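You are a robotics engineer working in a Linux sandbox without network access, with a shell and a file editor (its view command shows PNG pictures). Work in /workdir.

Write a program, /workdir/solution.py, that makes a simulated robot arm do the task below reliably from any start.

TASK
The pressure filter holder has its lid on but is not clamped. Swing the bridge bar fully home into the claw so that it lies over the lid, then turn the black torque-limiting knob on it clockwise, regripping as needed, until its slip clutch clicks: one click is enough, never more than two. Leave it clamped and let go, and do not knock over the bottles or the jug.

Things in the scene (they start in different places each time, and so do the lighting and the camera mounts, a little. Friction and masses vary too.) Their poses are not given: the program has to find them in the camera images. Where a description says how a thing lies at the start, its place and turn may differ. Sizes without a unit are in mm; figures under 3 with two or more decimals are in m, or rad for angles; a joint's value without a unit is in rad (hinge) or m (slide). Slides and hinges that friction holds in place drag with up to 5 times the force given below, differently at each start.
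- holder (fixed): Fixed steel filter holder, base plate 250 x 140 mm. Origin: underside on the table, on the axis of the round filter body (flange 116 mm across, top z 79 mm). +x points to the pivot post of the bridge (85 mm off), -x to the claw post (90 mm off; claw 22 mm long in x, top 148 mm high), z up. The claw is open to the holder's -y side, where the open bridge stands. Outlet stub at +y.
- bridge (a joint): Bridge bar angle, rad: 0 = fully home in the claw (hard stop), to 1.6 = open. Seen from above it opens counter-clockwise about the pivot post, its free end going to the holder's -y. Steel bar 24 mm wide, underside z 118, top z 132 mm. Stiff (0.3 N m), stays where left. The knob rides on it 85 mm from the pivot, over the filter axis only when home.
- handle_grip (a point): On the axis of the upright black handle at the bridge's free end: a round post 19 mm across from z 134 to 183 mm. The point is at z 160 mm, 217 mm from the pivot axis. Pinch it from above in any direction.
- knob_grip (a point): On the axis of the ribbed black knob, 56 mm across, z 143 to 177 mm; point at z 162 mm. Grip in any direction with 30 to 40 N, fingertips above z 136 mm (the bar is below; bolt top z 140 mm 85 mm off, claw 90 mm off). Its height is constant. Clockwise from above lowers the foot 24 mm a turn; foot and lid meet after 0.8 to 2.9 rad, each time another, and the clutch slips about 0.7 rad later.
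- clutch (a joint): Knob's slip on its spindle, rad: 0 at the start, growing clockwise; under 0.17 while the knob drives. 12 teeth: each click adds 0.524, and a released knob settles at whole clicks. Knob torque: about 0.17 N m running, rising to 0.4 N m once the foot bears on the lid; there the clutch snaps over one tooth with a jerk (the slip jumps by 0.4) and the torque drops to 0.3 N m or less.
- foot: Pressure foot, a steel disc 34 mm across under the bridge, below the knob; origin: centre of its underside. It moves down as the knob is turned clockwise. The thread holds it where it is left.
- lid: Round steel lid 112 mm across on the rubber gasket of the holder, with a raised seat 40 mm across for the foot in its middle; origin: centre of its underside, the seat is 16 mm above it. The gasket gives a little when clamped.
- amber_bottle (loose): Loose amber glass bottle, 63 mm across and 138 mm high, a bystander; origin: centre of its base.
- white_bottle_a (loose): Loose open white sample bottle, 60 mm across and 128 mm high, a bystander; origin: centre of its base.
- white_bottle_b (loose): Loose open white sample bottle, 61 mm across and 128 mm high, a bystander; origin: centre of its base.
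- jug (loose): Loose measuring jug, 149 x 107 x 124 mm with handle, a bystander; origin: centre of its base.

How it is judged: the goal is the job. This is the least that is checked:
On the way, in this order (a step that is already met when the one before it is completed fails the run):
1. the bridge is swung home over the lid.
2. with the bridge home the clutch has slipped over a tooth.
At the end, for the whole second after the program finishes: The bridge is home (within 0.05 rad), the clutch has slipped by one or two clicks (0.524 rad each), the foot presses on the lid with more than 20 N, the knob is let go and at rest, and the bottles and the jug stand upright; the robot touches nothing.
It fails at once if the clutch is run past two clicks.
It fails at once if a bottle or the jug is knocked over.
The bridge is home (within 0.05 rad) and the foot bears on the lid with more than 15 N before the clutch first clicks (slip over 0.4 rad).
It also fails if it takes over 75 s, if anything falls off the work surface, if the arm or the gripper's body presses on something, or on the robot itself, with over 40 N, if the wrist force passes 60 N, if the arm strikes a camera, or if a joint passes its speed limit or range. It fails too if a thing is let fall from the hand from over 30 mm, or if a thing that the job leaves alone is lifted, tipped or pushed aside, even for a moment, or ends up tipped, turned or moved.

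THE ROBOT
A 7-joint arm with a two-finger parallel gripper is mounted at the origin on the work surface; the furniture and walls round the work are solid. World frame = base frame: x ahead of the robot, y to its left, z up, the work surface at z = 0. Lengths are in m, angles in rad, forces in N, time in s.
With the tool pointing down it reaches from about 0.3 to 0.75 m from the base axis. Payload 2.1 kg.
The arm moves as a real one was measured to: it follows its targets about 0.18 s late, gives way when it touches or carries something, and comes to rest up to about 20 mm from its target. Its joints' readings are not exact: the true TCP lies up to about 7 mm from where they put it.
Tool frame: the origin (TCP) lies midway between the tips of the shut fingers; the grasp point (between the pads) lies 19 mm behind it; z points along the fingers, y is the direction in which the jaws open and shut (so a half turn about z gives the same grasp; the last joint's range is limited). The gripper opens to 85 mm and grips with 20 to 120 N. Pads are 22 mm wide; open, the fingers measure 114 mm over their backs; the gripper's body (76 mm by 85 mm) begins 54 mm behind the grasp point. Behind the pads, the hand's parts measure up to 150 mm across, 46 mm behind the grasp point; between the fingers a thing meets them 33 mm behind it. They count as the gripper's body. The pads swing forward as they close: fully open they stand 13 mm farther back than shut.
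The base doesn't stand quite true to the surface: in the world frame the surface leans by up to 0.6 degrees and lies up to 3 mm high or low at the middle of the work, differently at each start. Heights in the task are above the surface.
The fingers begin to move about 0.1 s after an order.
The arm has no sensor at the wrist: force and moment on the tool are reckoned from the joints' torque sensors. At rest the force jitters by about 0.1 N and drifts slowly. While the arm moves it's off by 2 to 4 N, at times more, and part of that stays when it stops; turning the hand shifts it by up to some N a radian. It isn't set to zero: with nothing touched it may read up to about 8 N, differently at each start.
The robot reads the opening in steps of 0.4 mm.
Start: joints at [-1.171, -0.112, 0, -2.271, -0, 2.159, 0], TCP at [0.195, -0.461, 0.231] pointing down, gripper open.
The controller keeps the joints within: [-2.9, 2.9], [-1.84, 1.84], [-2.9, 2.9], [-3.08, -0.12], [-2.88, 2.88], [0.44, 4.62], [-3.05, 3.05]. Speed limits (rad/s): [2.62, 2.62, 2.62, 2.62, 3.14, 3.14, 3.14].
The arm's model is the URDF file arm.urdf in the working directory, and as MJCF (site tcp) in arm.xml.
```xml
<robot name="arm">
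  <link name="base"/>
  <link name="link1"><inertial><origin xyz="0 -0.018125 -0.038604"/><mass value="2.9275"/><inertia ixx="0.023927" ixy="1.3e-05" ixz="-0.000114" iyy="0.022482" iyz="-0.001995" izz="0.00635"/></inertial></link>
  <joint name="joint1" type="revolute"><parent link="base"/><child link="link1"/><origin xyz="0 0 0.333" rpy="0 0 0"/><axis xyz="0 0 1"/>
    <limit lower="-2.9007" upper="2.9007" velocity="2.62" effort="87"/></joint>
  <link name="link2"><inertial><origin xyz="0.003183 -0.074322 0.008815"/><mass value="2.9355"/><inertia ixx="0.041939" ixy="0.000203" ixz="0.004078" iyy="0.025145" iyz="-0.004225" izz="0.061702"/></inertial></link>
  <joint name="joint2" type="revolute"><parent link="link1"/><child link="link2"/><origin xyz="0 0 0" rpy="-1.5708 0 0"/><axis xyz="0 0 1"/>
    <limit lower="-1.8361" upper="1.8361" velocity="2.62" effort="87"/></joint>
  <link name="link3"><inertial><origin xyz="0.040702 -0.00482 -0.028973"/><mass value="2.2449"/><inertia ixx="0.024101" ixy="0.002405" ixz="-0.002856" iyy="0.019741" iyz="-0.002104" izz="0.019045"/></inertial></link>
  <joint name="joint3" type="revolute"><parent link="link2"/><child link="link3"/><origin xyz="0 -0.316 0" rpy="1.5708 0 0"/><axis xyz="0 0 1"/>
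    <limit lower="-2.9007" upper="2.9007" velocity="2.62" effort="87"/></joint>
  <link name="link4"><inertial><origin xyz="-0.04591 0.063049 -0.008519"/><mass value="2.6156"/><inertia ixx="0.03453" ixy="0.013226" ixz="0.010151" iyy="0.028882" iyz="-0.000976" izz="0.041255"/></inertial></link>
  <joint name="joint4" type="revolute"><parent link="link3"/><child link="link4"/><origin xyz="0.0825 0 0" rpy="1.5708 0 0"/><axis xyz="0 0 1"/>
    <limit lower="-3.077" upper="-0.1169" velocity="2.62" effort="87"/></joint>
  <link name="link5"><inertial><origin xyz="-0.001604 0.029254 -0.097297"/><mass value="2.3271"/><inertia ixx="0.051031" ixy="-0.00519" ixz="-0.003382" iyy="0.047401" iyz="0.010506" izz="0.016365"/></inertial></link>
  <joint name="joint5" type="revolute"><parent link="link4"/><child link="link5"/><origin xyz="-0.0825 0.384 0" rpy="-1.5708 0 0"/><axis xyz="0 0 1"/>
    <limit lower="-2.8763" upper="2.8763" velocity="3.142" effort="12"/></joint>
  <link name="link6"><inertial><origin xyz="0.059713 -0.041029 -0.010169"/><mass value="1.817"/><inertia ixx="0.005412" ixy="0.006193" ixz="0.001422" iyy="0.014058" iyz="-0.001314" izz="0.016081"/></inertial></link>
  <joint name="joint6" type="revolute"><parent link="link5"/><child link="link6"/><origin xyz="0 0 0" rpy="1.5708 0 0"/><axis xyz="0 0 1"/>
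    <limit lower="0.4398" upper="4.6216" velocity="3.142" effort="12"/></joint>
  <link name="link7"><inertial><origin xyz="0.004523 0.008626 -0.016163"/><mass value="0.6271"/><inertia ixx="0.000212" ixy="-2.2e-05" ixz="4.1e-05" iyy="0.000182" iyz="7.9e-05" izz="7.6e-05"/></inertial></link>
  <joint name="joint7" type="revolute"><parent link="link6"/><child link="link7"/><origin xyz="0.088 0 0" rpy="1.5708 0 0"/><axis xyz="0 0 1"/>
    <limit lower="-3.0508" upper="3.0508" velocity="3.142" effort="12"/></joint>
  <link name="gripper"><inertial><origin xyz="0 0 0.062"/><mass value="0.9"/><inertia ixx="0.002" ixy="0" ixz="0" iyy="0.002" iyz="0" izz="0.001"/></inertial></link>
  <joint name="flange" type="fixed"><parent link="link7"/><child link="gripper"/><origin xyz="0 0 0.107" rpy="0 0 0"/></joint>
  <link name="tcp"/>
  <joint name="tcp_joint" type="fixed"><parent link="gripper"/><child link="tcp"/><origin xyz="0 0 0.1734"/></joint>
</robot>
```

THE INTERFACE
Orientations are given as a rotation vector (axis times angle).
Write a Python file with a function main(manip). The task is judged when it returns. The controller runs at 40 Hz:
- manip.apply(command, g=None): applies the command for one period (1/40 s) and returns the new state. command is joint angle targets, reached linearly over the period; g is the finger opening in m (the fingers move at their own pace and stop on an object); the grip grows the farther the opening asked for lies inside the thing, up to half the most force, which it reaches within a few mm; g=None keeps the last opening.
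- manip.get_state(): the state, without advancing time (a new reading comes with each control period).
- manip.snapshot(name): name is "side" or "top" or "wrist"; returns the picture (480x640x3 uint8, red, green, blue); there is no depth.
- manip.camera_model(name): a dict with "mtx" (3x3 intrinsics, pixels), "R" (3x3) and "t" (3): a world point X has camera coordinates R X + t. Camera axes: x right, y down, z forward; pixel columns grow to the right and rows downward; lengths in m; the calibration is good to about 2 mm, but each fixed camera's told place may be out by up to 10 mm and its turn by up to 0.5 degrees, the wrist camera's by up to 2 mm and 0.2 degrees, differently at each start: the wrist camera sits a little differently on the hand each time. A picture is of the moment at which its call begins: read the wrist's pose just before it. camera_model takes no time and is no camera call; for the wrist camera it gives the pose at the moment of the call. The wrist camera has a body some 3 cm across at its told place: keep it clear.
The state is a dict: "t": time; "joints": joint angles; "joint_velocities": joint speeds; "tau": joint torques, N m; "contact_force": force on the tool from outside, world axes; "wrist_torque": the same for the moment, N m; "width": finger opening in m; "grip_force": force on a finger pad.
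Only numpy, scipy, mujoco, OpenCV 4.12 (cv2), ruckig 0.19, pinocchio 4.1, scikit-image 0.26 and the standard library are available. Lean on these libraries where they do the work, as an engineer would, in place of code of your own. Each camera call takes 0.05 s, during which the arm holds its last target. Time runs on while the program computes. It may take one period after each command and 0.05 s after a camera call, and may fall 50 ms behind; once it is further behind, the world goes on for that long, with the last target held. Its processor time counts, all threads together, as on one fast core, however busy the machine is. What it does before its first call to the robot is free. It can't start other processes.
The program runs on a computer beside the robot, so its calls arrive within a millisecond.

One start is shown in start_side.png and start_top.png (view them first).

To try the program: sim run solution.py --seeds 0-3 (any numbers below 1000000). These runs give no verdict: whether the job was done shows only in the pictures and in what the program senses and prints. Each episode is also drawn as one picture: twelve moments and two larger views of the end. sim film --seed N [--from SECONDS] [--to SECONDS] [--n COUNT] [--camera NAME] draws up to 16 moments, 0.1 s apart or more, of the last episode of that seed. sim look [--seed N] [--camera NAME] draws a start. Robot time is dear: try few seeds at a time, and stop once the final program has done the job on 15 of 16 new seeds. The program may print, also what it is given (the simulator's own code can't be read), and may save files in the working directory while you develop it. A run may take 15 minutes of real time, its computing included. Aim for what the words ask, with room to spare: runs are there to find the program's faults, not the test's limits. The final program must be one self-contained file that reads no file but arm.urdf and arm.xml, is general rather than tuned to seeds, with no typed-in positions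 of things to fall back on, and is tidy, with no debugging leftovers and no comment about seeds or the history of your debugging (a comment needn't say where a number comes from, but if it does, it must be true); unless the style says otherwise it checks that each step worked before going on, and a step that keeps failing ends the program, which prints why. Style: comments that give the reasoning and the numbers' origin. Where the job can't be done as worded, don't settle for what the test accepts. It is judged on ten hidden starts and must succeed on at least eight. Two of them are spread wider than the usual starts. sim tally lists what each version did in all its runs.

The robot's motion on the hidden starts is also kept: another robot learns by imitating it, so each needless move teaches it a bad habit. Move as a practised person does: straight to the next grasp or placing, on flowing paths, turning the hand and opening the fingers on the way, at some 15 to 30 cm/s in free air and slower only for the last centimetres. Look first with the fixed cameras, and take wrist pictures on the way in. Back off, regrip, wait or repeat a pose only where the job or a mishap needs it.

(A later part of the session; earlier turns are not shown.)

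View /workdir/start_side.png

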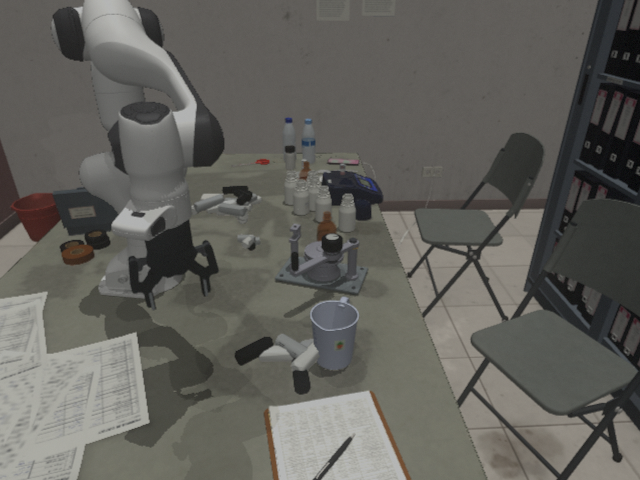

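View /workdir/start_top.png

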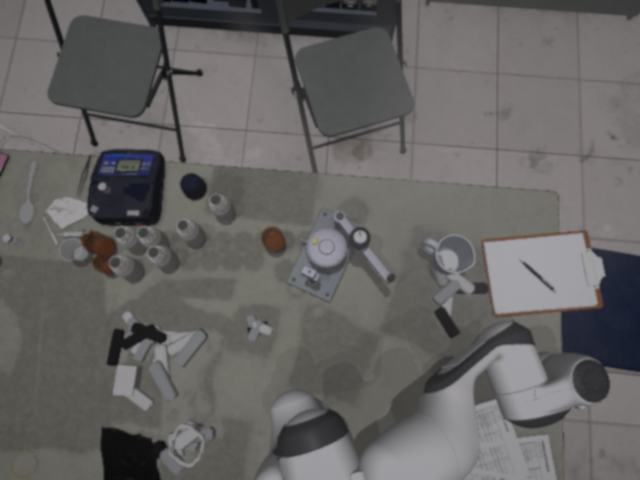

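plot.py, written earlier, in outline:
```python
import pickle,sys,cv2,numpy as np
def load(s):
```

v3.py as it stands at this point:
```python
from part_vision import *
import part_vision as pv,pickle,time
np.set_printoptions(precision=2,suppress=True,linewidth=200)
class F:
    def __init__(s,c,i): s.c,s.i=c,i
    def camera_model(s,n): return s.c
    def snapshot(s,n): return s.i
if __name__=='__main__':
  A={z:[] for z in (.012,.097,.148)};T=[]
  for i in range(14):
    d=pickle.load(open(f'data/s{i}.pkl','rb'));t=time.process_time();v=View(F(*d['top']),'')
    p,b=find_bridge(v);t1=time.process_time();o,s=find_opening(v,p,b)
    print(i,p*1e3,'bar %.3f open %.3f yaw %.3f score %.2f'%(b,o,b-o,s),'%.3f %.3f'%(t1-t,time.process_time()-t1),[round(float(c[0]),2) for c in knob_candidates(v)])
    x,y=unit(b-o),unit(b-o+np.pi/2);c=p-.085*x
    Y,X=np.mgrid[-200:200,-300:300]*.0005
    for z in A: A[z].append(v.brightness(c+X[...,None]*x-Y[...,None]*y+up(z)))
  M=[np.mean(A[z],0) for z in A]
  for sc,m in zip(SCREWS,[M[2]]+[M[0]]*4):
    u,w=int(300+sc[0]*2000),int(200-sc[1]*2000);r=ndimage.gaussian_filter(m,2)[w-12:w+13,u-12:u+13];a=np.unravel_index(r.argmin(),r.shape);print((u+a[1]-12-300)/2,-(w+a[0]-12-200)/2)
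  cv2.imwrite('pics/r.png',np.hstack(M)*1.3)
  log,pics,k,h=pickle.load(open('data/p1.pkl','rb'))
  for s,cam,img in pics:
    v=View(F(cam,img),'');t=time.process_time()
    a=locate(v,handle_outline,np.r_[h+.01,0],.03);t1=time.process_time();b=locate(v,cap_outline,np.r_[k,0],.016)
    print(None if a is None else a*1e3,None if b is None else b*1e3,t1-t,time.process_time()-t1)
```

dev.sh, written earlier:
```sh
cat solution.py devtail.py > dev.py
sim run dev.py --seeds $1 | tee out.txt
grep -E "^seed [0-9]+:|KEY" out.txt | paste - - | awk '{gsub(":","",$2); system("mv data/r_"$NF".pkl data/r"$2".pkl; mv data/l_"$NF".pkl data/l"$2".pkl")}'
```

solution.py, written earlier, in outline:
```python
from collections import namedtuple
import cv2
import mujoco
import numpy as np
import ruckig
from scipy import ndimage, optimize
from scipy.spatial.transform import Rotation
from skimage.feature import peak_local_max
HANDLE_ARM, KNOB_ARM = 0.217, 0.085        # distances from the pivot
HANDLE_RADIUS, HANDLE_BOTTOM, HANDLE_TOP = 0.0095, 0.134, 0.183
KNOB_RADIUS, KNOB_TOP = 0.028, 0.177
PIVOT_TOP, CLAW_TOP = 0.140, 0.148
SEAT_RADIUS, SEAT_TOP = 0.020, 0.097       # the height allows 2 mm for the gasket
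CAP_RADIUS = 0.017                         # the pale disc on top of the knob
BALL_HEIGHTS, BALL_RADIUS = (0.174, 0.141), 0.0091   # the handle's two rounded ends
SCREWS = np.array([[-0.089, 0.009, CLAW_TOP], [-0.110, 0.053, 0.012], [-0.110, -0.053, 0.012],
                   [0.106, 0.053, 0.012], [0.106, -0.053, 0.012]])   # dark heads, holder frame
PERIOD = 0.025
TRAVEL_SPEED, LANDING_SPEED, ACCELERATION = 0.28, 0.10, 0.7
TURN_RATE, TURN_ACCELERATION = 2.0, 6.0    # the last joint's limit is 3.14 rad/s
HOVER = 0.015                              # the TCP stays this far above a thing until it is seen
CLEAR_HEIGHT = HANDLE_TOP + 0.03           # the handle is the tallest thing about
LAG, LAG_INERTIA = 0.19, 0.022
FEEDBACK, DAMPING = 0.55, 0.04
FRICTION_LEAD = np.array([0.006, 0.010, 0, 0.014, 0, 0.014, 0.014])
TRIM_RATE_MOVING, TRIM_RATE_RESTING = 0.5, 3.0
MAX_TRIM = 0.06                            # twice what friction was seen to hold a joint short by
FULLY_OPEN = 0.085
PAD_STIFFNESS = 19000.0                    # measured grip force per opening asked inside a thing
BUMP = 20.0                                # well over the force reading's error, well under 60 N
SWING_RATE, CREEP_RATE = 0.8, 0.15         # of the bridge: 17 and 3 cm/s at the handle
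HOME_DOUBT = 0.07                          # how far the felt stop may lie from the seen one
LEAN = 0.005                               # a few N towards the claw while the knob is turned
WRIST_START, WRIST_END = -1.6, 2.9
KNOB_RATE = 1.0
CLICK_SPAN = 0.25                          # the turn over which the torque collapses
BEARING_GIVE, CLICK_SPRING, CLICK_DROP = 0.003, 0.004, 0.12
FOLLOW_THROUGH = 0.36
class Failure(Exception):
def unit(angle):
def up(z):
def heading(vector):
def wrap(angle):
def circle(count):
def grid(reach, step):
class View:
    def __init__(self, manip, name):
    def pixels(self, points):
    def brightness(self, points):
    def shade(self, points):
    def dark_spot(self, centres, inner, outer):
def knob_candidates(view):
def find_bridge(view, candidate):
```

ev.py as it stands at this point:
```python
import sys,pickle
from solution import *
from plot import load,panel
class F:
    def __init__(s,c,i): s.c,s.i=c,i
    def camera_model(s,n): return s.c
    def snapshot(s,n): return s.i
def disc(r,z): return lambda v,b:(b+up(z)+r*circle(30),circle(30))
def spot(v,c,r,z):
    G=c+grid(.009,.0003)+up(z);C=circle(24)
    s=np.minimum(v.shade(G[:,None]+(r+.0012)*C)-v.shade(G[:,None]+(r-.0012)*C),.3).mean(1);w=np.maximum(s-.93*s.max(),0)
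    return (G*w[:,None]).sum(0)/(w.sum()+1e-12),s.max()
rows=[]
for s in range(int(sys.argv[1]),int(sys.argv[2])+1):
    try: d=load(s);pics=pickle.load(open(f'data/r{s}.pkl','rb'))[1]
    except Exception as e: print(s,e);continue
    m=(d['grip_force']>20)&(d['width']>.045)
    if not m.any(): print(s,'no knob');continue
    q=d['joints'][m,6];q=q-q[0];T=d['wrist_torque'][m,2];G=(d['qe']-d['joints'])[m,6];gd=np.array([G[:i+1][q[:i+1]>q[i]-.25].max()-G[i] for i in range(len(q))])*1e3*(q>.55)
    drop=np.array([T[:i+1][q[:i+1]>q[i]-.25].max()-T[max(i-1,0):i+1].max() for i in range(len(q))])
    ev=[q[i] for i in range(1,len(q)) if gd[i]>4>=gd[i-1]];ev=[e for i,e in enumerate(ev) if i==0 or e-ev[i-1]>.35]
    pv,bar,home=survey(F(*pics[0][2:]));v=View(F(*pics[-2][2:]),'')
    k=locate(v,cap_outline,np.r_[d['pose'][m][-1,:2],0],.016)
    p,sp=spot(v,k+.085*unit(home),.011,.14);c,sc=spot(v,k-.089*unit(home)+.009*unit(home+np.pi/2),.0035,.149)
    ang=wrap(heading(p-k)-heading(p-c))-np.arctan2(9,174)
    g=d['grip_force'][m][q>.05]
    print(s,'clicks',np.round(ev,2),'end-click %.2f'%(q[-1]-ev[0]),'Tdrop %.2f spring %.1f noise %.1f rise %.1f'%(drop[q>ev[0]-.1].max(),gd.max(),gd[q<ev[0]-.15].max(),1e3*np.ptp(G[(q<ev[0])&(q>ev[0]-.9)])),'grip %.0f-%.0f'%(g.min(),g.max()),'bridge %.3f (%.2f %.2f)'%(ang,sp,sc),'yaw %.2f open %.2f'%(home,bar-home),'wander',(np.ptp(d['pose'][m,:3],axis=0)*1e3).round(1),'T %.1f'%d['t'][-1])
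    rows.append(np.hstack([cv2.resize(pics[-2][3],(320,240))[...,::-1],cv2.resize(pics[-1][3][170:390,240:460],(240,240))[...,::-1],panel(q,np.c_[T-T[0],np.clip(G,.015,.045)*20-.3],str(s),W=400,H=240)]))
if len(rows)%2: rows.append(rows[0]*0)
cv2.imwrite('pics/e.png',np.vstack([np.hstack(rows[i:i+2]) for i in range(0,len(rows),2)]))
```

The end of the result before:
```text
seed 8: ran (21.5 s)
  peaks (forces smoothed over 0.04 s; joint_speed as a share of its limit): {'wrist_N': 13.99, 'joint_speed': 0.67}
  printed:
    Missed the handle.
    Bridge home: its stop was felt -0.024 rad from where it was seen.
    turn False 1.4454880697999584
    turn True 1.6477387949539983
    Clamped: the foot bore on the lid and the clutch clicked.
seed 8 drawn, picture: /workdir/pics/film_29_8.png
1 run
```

```bash
cd /workdir; sh dev.sh 100-105 | grep -vE "KEY|drawn"; python ev.py 100 105
```

View /workdir/pics/e.png

```text
seed 100: ran (15.15 s)
  peaks (forces smoothed over 0.04 s; joint_speed as a share of its limit): {'wrist_N': 11.48, 'joint_speed': 0.67}
  printed:
    handle_outline guess [ 509.3 -144.3    0. ] corr [ 8.   9.5 -1.2]
    Bridge home: its stop was felt +0.002 rad from where it was seen.
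    cap_outline guess [604.2  48.2  -1.2] corr [ 3.7 -1.9  3.7]
    Clamped: the foot bore on the lid and the clutch clicked.
seed 101: ran (13.62 s)
  peaks (forces smoothed over 0.04 s; joint_speed as a share of its limit): {'wrist_N': 13.91, 'joint_speed': 0.65}
  printed:
    handle_outline guess [ 432.9 -217.9    0. ] corr [ 0.7 -4.6  0.2]
    Bridge home: its stop was felt -0.009 rad from where it was seen.
    cap_outline guess [506.3 -60.6   0.2] corr [ 3.5  0.3 -0.9]
    Clamped: the foot bore on the lid and the clutch clicked.
seed 102: ran (15.5 s)
  peaks (forces smoothed over 0.04 s; joint_speed as a share of its limit): {'wrist_N': 13.58, 'joint_speed': 0.67}
  printed:
    handle_outline guess [484.6 -98.1   0. ] corr [ -8.9 -13.7  -1.8]
    Bridge home: its stop was felt -0.032 rad from where it was seen.
    cap_outline guess [521.1  75.6  -1.8] corr [ 3.2 -0.1  0.1]
    Clamped: the foot bore on the lid and the clutch clicked.
seed 103: ran (15.92 s)
  peaks (forces smoothed over 0.04 s; joint_speed as a share of its limit): {'wrist_N': 19.12, 'joint_speed': 0.61}
  printed:
    handle_outline guess [ 494.8 -145.     0. ] corr [  0.6 -22.8   0.1]
    Bridge home: its stop was felt -0.015 rad from where it was seen.
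    cap_outline guess [446.7  25.1   0.1] corr [ 5.   1.9 -2.4]
    Clamped: the foot bore on the lid and the clutch clicked.
seed 104: ran (14.75 s)
  peaks (forces smoothed over 0.04 s; joint_speed as a share of its limit): {'wrist_N': 11.83, 'joint_speed': 0.68}
  printed:
    handle_outline guess [475.4 -68.3   0. ] corr [ 15.5 -10.3   1.6]
    Bridge home: its stop was felt -0.013 rad from where it was seen.
    cap_outline guess [604.   62.3   1.6] corr [ 3.1  0.2 -1.7]
    Clamped: the foot bore on the lid and the clutch clicked.
seed 105: ran (15.8 s)
  peaks (forces smoothed over 0.04 s; joint_speed as a share of its limit): {'wrist_N': 11.62, 'joint_speed': 0.68}
  printed:
    handle_outline guess [438.    3.8   0. ] corr [ -3.9 -15.6  -0.4]
    Bridge home: its stop was felt -0.003 rad from where it was seen.
    cap_outline guess [547.7 126.7  -0.4] corr [-1.4 -0.7  3.9]
    Clamped: the foot bore on the lid and the clutch clicked.
6 run
100 clicks [2.47] end-click 0.24 Tdrop 0.49 spring 12.8 noise 0.8 rise 7.8 grip 33-38 bridge -0.000 (0.27 0.30) yaw -0.48 open 1.21 wander [0.9 0.9 0.2] T 13.8
101 clicks [1.82] end-click 0.24 Tdrop 0.26 spring 11.7 noise 0.3 rise 8.8 grip 33-38 bridge -0.001 (0.30 0.30) yaw -0.13 open 0.89 wander [2.5 3.2 0.2] T 12.2
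102 clicks [2.75] end-click 0.22 Tdrop 0.43 spring 13.9 noise 0.9 rise 7.2 grip 32-38 bridge 0.008 (0.30 0.30) yaw -0.12 open 1.06 wander [1.  1.4 0.2] T 14.1
103 clicks [3.47] end-click 0.22 Tdrop 0.54 spring 15.9 noise 0.4 rise 7.8 grip 33-39 bridge -0.032 (0.30 0.20) yaw 0.27 open 1.15 wander [1.9 3.6 0.3] T 14.5
104 clicks [2.17] end-click 0.21 Tdrop 0.34 spring 13.5 noise 0.5 rise 8.5 grip 33-38 bridge -0.002 (0.27 0.30) yaw -0.43 open 0.93 wander [1.8 2.3 0.2] T 13.3
105 clicks [3.27] end-click 0.21 Tdrop 0.57 spring 14.6 noise 0.7 rise 8.1 grip 33-39 bridge 0.014 (0.20 0.30) yaw -0.42 open 0.92 wander [1.4 2.  0.3] T 14.4
```

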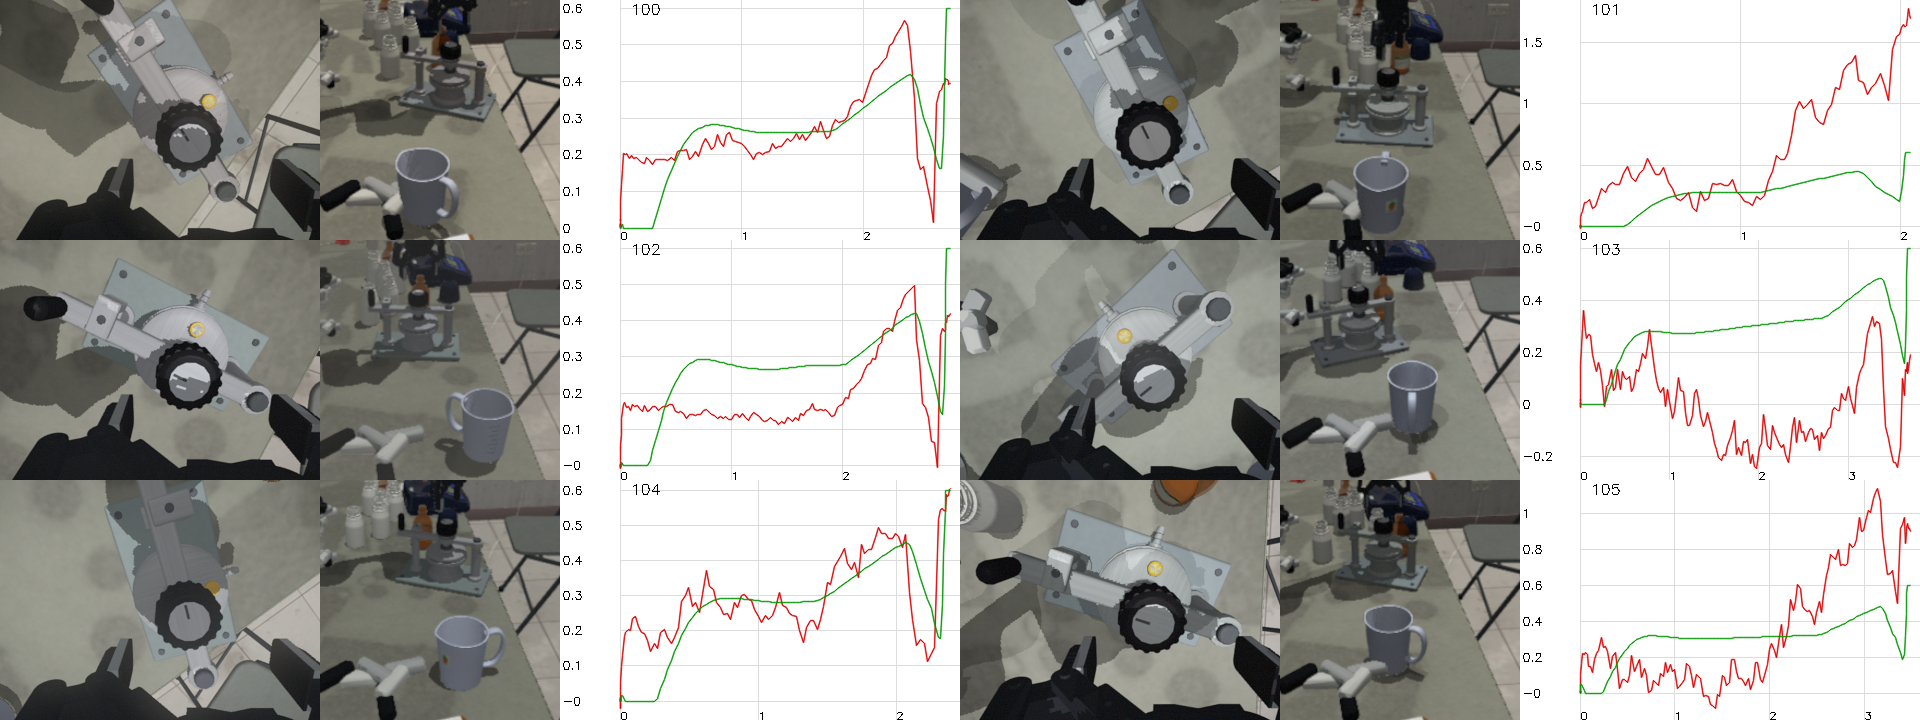

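```bash
cd /workdir; cat > k.py <<'E'
import pickle
from solution import *
from plot import load
from v3 import F
exec(open('ev.py').read().split('def disc')[1].split('rows=[]')[0].split('\n',1)[1])
for s in (102,103,105):
    d=load(s);pics=pickle.load(open(f'data/r{s}.pkl','rb'))[1];pv,bar,home=survey(F(*pics[0][2:]));v=View(F(*pics[-2][2:]),'')
    k=locate(v,cap_outline,np.r_[d['pose'][-1,:2],0],.016);x,y=unit(home),unit(home+np.pi/2)
    p,_=spot(v,k+.085*x,.011,.14);a,sa=spot(v,k-.108*x+.053*y,.0055,.012);b,sb=spot(v,k+.108*x+.053*y,.0055,.012)
    J=np.linalg.norm(d['contact_force'][3:]-d['contact_force'][:-3],axis=1);i=J.argmax()+3
    print(s,'bar vs plate bolts %.3f'%wrap(heading(p-k)-heading(b-a)),round(sa,2),round(sb,2),'jolt %.1f t %.2f width %.4f grip %.0f'%(J.max(),d['t'][i],d['width'][i],d['grip_force'][i]))
E
python k.py; python plot.py 103; sh dev.sh 106-111 | grep -vE "KEY|drawn|printed"; python ev.py 106 111
```

View /workdir/pics/e.png

View /workdir/pics/p.png

```text
102 bar vs plate bolts 0.011 0.3 0.3 jolt 15.4 t 9.43 width 0.0558 grip 14
103 bar vs plate bolts 0.012 0.3 0.3 jolt 14.2 t 6.30 width 0.0181 grip 25
105 bar vs plate bolts 0.022 0.3 0.3 jolt 10.9 t 4.78 width 0.0181 grip 24
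seed 106: ran (15.95 s)
  peaks (forces smoothed over 0.04 s; joint_speed as a share of its limit): {'wrist_N': 11.91, 'joint_speed': 0.66}
    handle_outline guess [ 562.9 -247.8    0. ] corr [ 4.3 -1.5  1.4]
    Bridge home: its stop was felt -0.019 rad from where it was seen.
    cap_outline guess [608.3 -50.4   1.4] corr [ 3.   0.7 -0.6]
    Clamped: the foot bore on the lid and the clutch clicked.
seed 107: ran (15.9 s)
  peaks (forces smoothed over 0.04 s; joint_speed as a share of its limit): {'wrist_N': 10.92, 'joint_speed': 0.6}
    handle_outline guess [ 587.6 -149.5    0. ] corr [3.7 1.5 0.6]
    Bridge home: its stop was felt -0.013 rad from where it was seen.
    cap_outline guess [563.6  34.7   0.6] corr [ 4.1  1.5 -1.6]
    Clamped: the foot bore on the lid and the clutch clicked.
seed 108: ran (15.8 s)
  peaks (forces smoothed over 0.04 s; joint_speed as a share of its limit): {'wrist_N': 12.39, 'joint_speed': 0.68}
    handle_outline guess [501.2 -93.4   0. ] corr [1.9 2.4 1.3]
    Bridge home: its stop was felt -0.006 rad from where it was seen.
    cap_outline guess [603.4  52.6   1.3] corr [1.9 0.5 1.1]
    Clamped: the foot bore on the lid and the clutch clicked.
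seed 109: ran (15.67 s)
  peaks (forces smoothed over 0.04 s; joint_speed as a share of its limit): {'wrist_N': 12.47, 'joint_speed': 0.67}
    handle_outline guess [ 506.9 -121.3    0. ] corr [ 4.3 10.6  2.3]
    Bridge home: its stop was felt -0.014 rad from where it was seen.
    cap_outline guess [556.3  72.6   2.3] corr [ 4.  -2.  -0.1]
    Clamped: the foot bore on the lid and the clutch clicked.
seed 110: ran (14.17 s)
  peaks (forces smoothed over 0.04 s; joint_speed as a share of its limit): {'wrist_N': 11.53, 'joint_speed': 0.67}
    handle_outline guess [ 497.5 -115.     0. ] corr [22.3 -4.6  1.1]
    Bridge home: its stop was felt -0.023 rad from where it was seen.
    cap_outline guess [608.2  31.4   1.1] corr [0.7 1.4 1.4]
    Clamped: the foot bore on the lid and the clutch clicked.
seed 111: ran (15.47 s)
  peaks (forces smoothed over 0.04 s; joint_speed as a share of its limit): {'wrist_N': 14.43, 'joint_speed': 0.66}
    handle_outline guess [ 436.3 -208.6    0. ] corr [1.  4.4 3.8]
    Bridge home: its stop was felt -0.012 rad from where it was seen.
    cap_outline guess [463.4 -10.6   3.8] corr [ 3.5  1.  -2.2]
    Clamped: the foot bore on the lid and the clutch clicked.
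6 run
106 clicks [3.4] end-click 0.22 Tdrop 0.61 spring 15.3 noise 0.6 rise 7.8 grip 33-38 bridge 0.014 (0.30 0.30) yaw -0.23 open 1.19 wander [1.5 2.7 0.2] T 14.6
107 clicks [3.52] end-click 0.22 Tdrop 0.29 spring 15.3 noise 0.7 rise 7.7 grip 33-39 bridge -0.037 (0.30 0.22) yaw 0.35 open 0.98 wander [1.  1.7 0.2] T 14.5
108 clicks [3.52] end-click 0.22 Tdrop 0.46 spring 16.9 noise 0.3 rise 6.7 grip 33-38 bridge 0.015 (0.30 0.30) yaw -0.29 open 0.87 wander [3.  5.6 0.2] T 14.4
109 clicks [3.27] end-click 0.24 Tdrop 0.55 spring 14.5 noise 0.5 rise 8.4 grip 33-39 bridge 0.009 (0.30 0.30) yaw -0.09 open 1.02 wander [2.3 3.9 0.2] T 14.3
110 clicks [1.92] end-click 0.22 Tdrop 0.53 spring 13.6 noise 0.6 rise 8.3 grip 33-38 bridge -0.005 (0.29 0.30) yaw -0.19 open 0.85 wander [2.  2.  0.3] T 12.8
111 clicks [3.45] end-click 0.21 Tdrop 0.47 spring 17.2 noise 0.2 rise 7.6 grip 33-39 bridge 0.011 (0.30 0.30) yaw -0.07 open 1.10 wander [2.5 4.8 0.2] T 14.1
```

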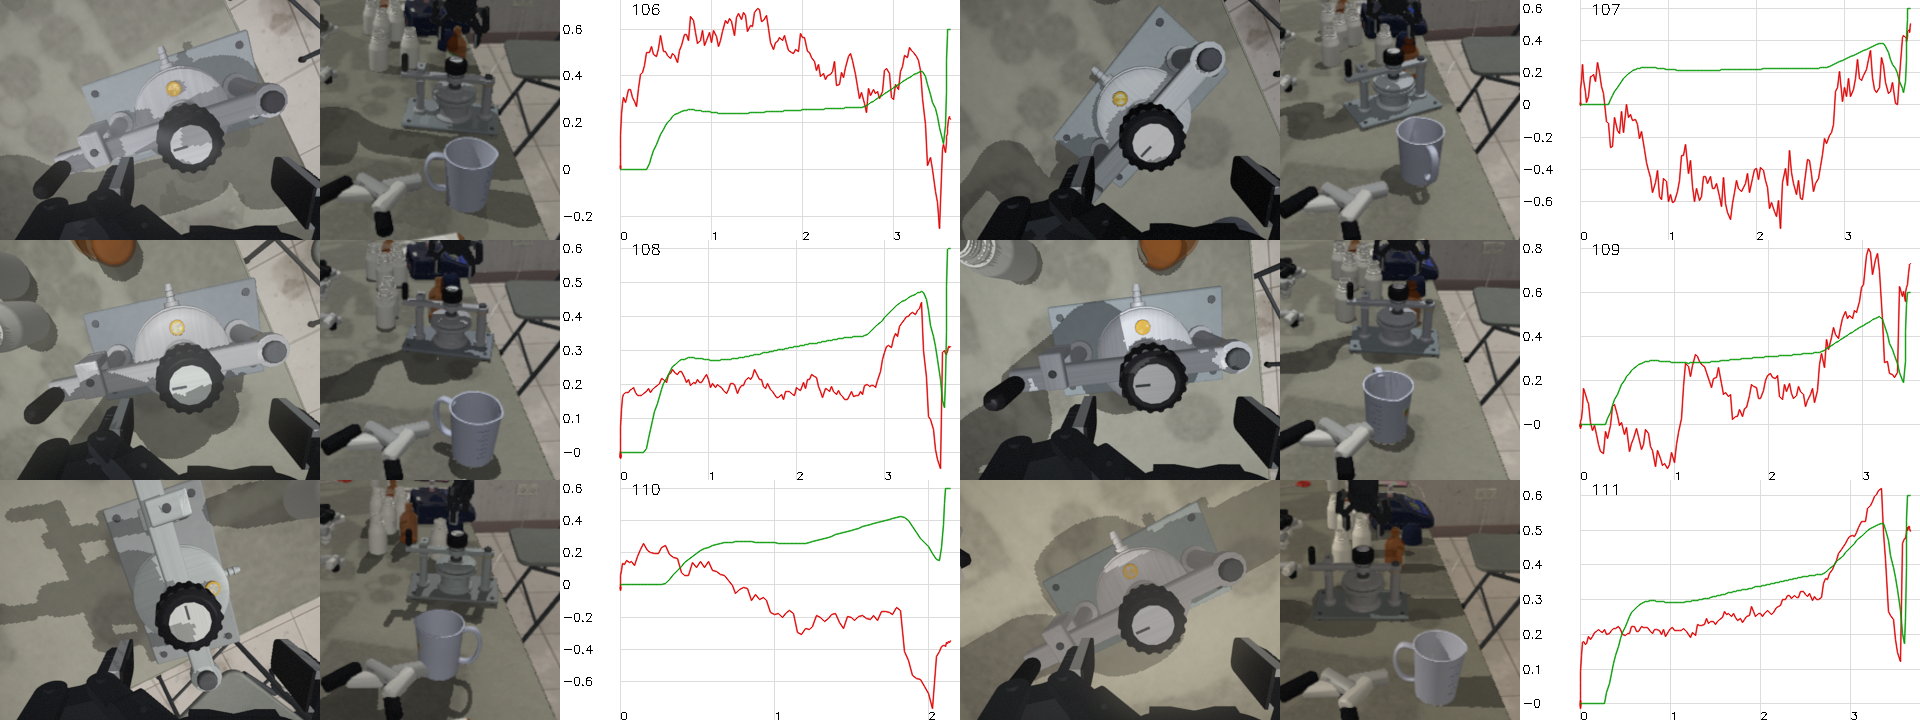

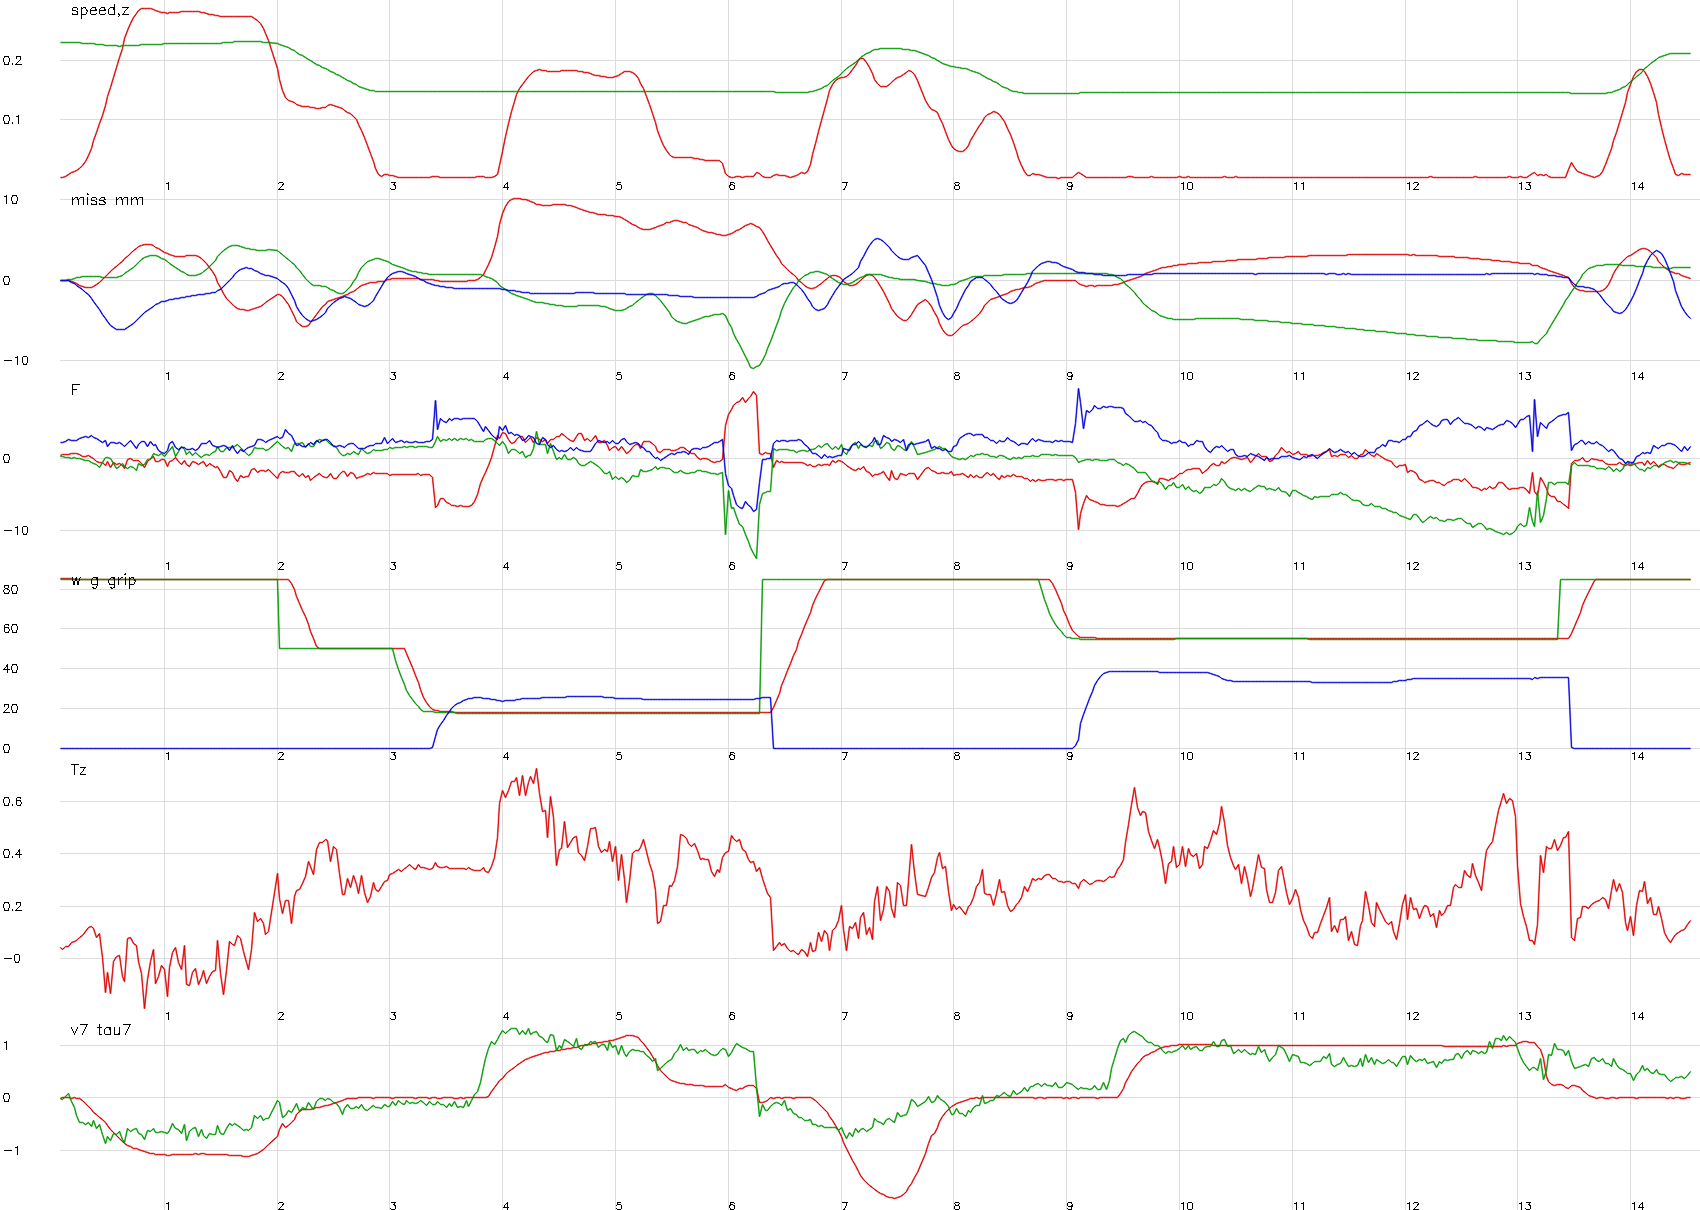

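```bash
cd /workdir; sed -i 's/(102,103,105)/(107,108,111)/' k.py; python k.py; sim run solution.py --seeds 112-115 | tee out.txt; python -c "
import cv2,re,numpy as np
L=[cv2.resize(cv2.imread(f)[675:],None,fx=.8,fy=.8) for f in re.findall(r'/workdir/pics/\S+png',open('out.txt').read())]
cv2.imwrite('pics/e.png',np.vstack([np.hstack(L[:2]),np.hstack(L[2:])]))"; sim tally; grep -n -i "seed\|debug" solution.py
```

View /workdir/pics/e.png

```text
107 bar vs plate bolts 0.012 0.3 0.3 jolt 10.2 t 9.05 width 0.0558 grip 11
108 bar vs plate bolts 0.017 0.3 0.29 jolt 18.6 t 8.88 width 0.0622 grip 7
111 bar vs plate bolts 0.016 0.3 0.3 jolt 10.2 t 5.83 width 0.0181 grip 24
seed 112: ran (14.65 s)
  peaks (forces smoothed over 0.04 s; joint_speed as a share of its limit): {'wrist_N': 14.18, 'joint_speed': 0.66}
  printed:
    Bridge home: its stop was felt -0.027 rad from where it was seen.
    Clamped: the foot bore on the lid and the clutch clicked.
seed 113: ran (13.77 s)
  peaks (forces smoothed over 0.04 s; joint_speed as a share of its limit): {'wrist_N': 11.88, 'joint_speed': 0.66}
  printed:
    Bridge home: its stop was felt +0.000 rad from where it was seen.
    Clamped: the foot bore on the lid and the clutch clicked.
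seed 114: ran (14.32 s)
  peaks (forces smoothed over 0.04 s; joint_speed as a share of its limit): {'wrist_N': 11.99, 'joint_speed': 0.62}
  printed:
    Bridge home: its stop was felt -0.016 rad from where it was seen.
    Clamped: the foot bore on the lid and the clutch clicked.
seed 115: ran (15.42 s)
  peaks (forces smoothed over 0.04 s; joint_speed as a share of its limit): {'wrist_N': 10.7, 'joint_speed': 0.65}
  printed:
    Bridge home: its stop was felt -0.028 rad from where it was seen.
    Clamped: the foot bore on the lid and the clutch clicked.
seed 112 drawn, picture: /workdir/pics/film_45_112.png
seed 113 drawn, picture: /workdir/pics/film_45_113.png
seed 114 drawn, picture: /workdir/pics/film_45_114.png
seed 115 drawn, picture: /workdir/pics/film_45_115.png
4 run
version 1, probe0.py: 14 runs, on seeds 0-13; peak wrist force 0 N, highest fall 0 mm
version 2, probe1.py: 1 runs, on seeds 0; peak wrist force 1 N, highest fall 0 mm
version 3, dev.py: 1 runs, on seeds 0; peak wrist force 12 N, highest fall 0 mm
version 4, dev.py: 1 runs, on seeds 1; peak wrist force 29 N, highest fall 0 mm
version 5, dev.py: 1 runs, on seeds 1; peak wrist force 13 N, highest fall 0 mm
version 6, dev.py: 4 runs, on seeds 2-5; peak wrist force 17 N, highest fall 0 mm
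version 7, dev.py: 6 runs, on seeds 5-10; peak wrist force 14 N, highest fall 0 mm
version 8, fault.py: 1 runs, on seeds 8; peak wrist force 14 N, highest fall 0 mm
version 9, dev.py: 12 runs, on seeds 100-111; peak wrist force 19 N, highest fall 0 mm
version 10, solution.py as it stands: 4 runs, on seeds 112-115; peak wrist force 14 N, highest fall 0 mm
```

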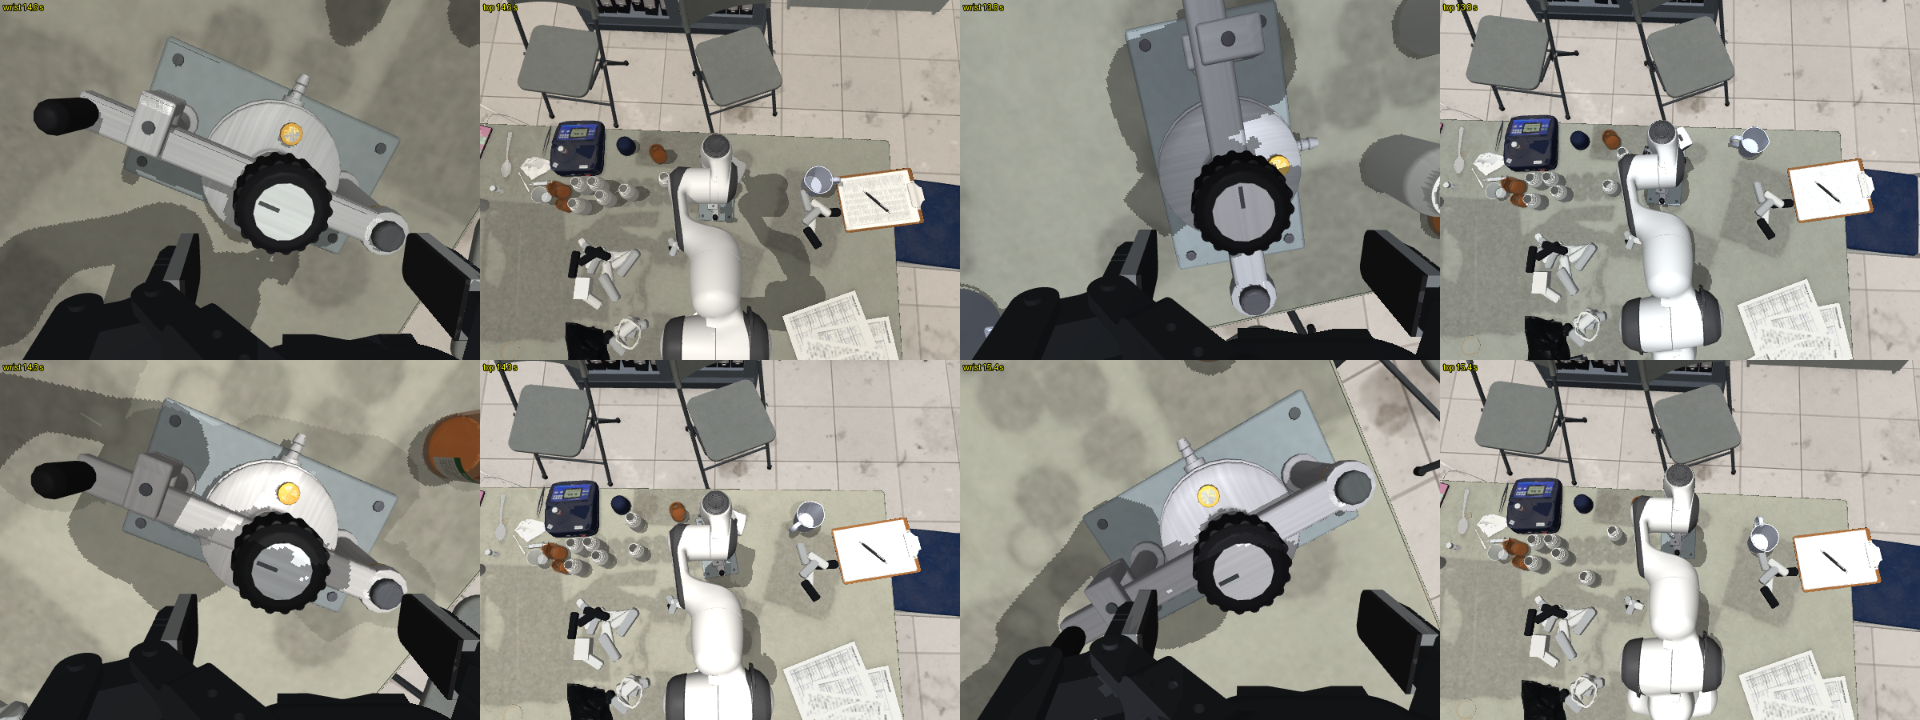

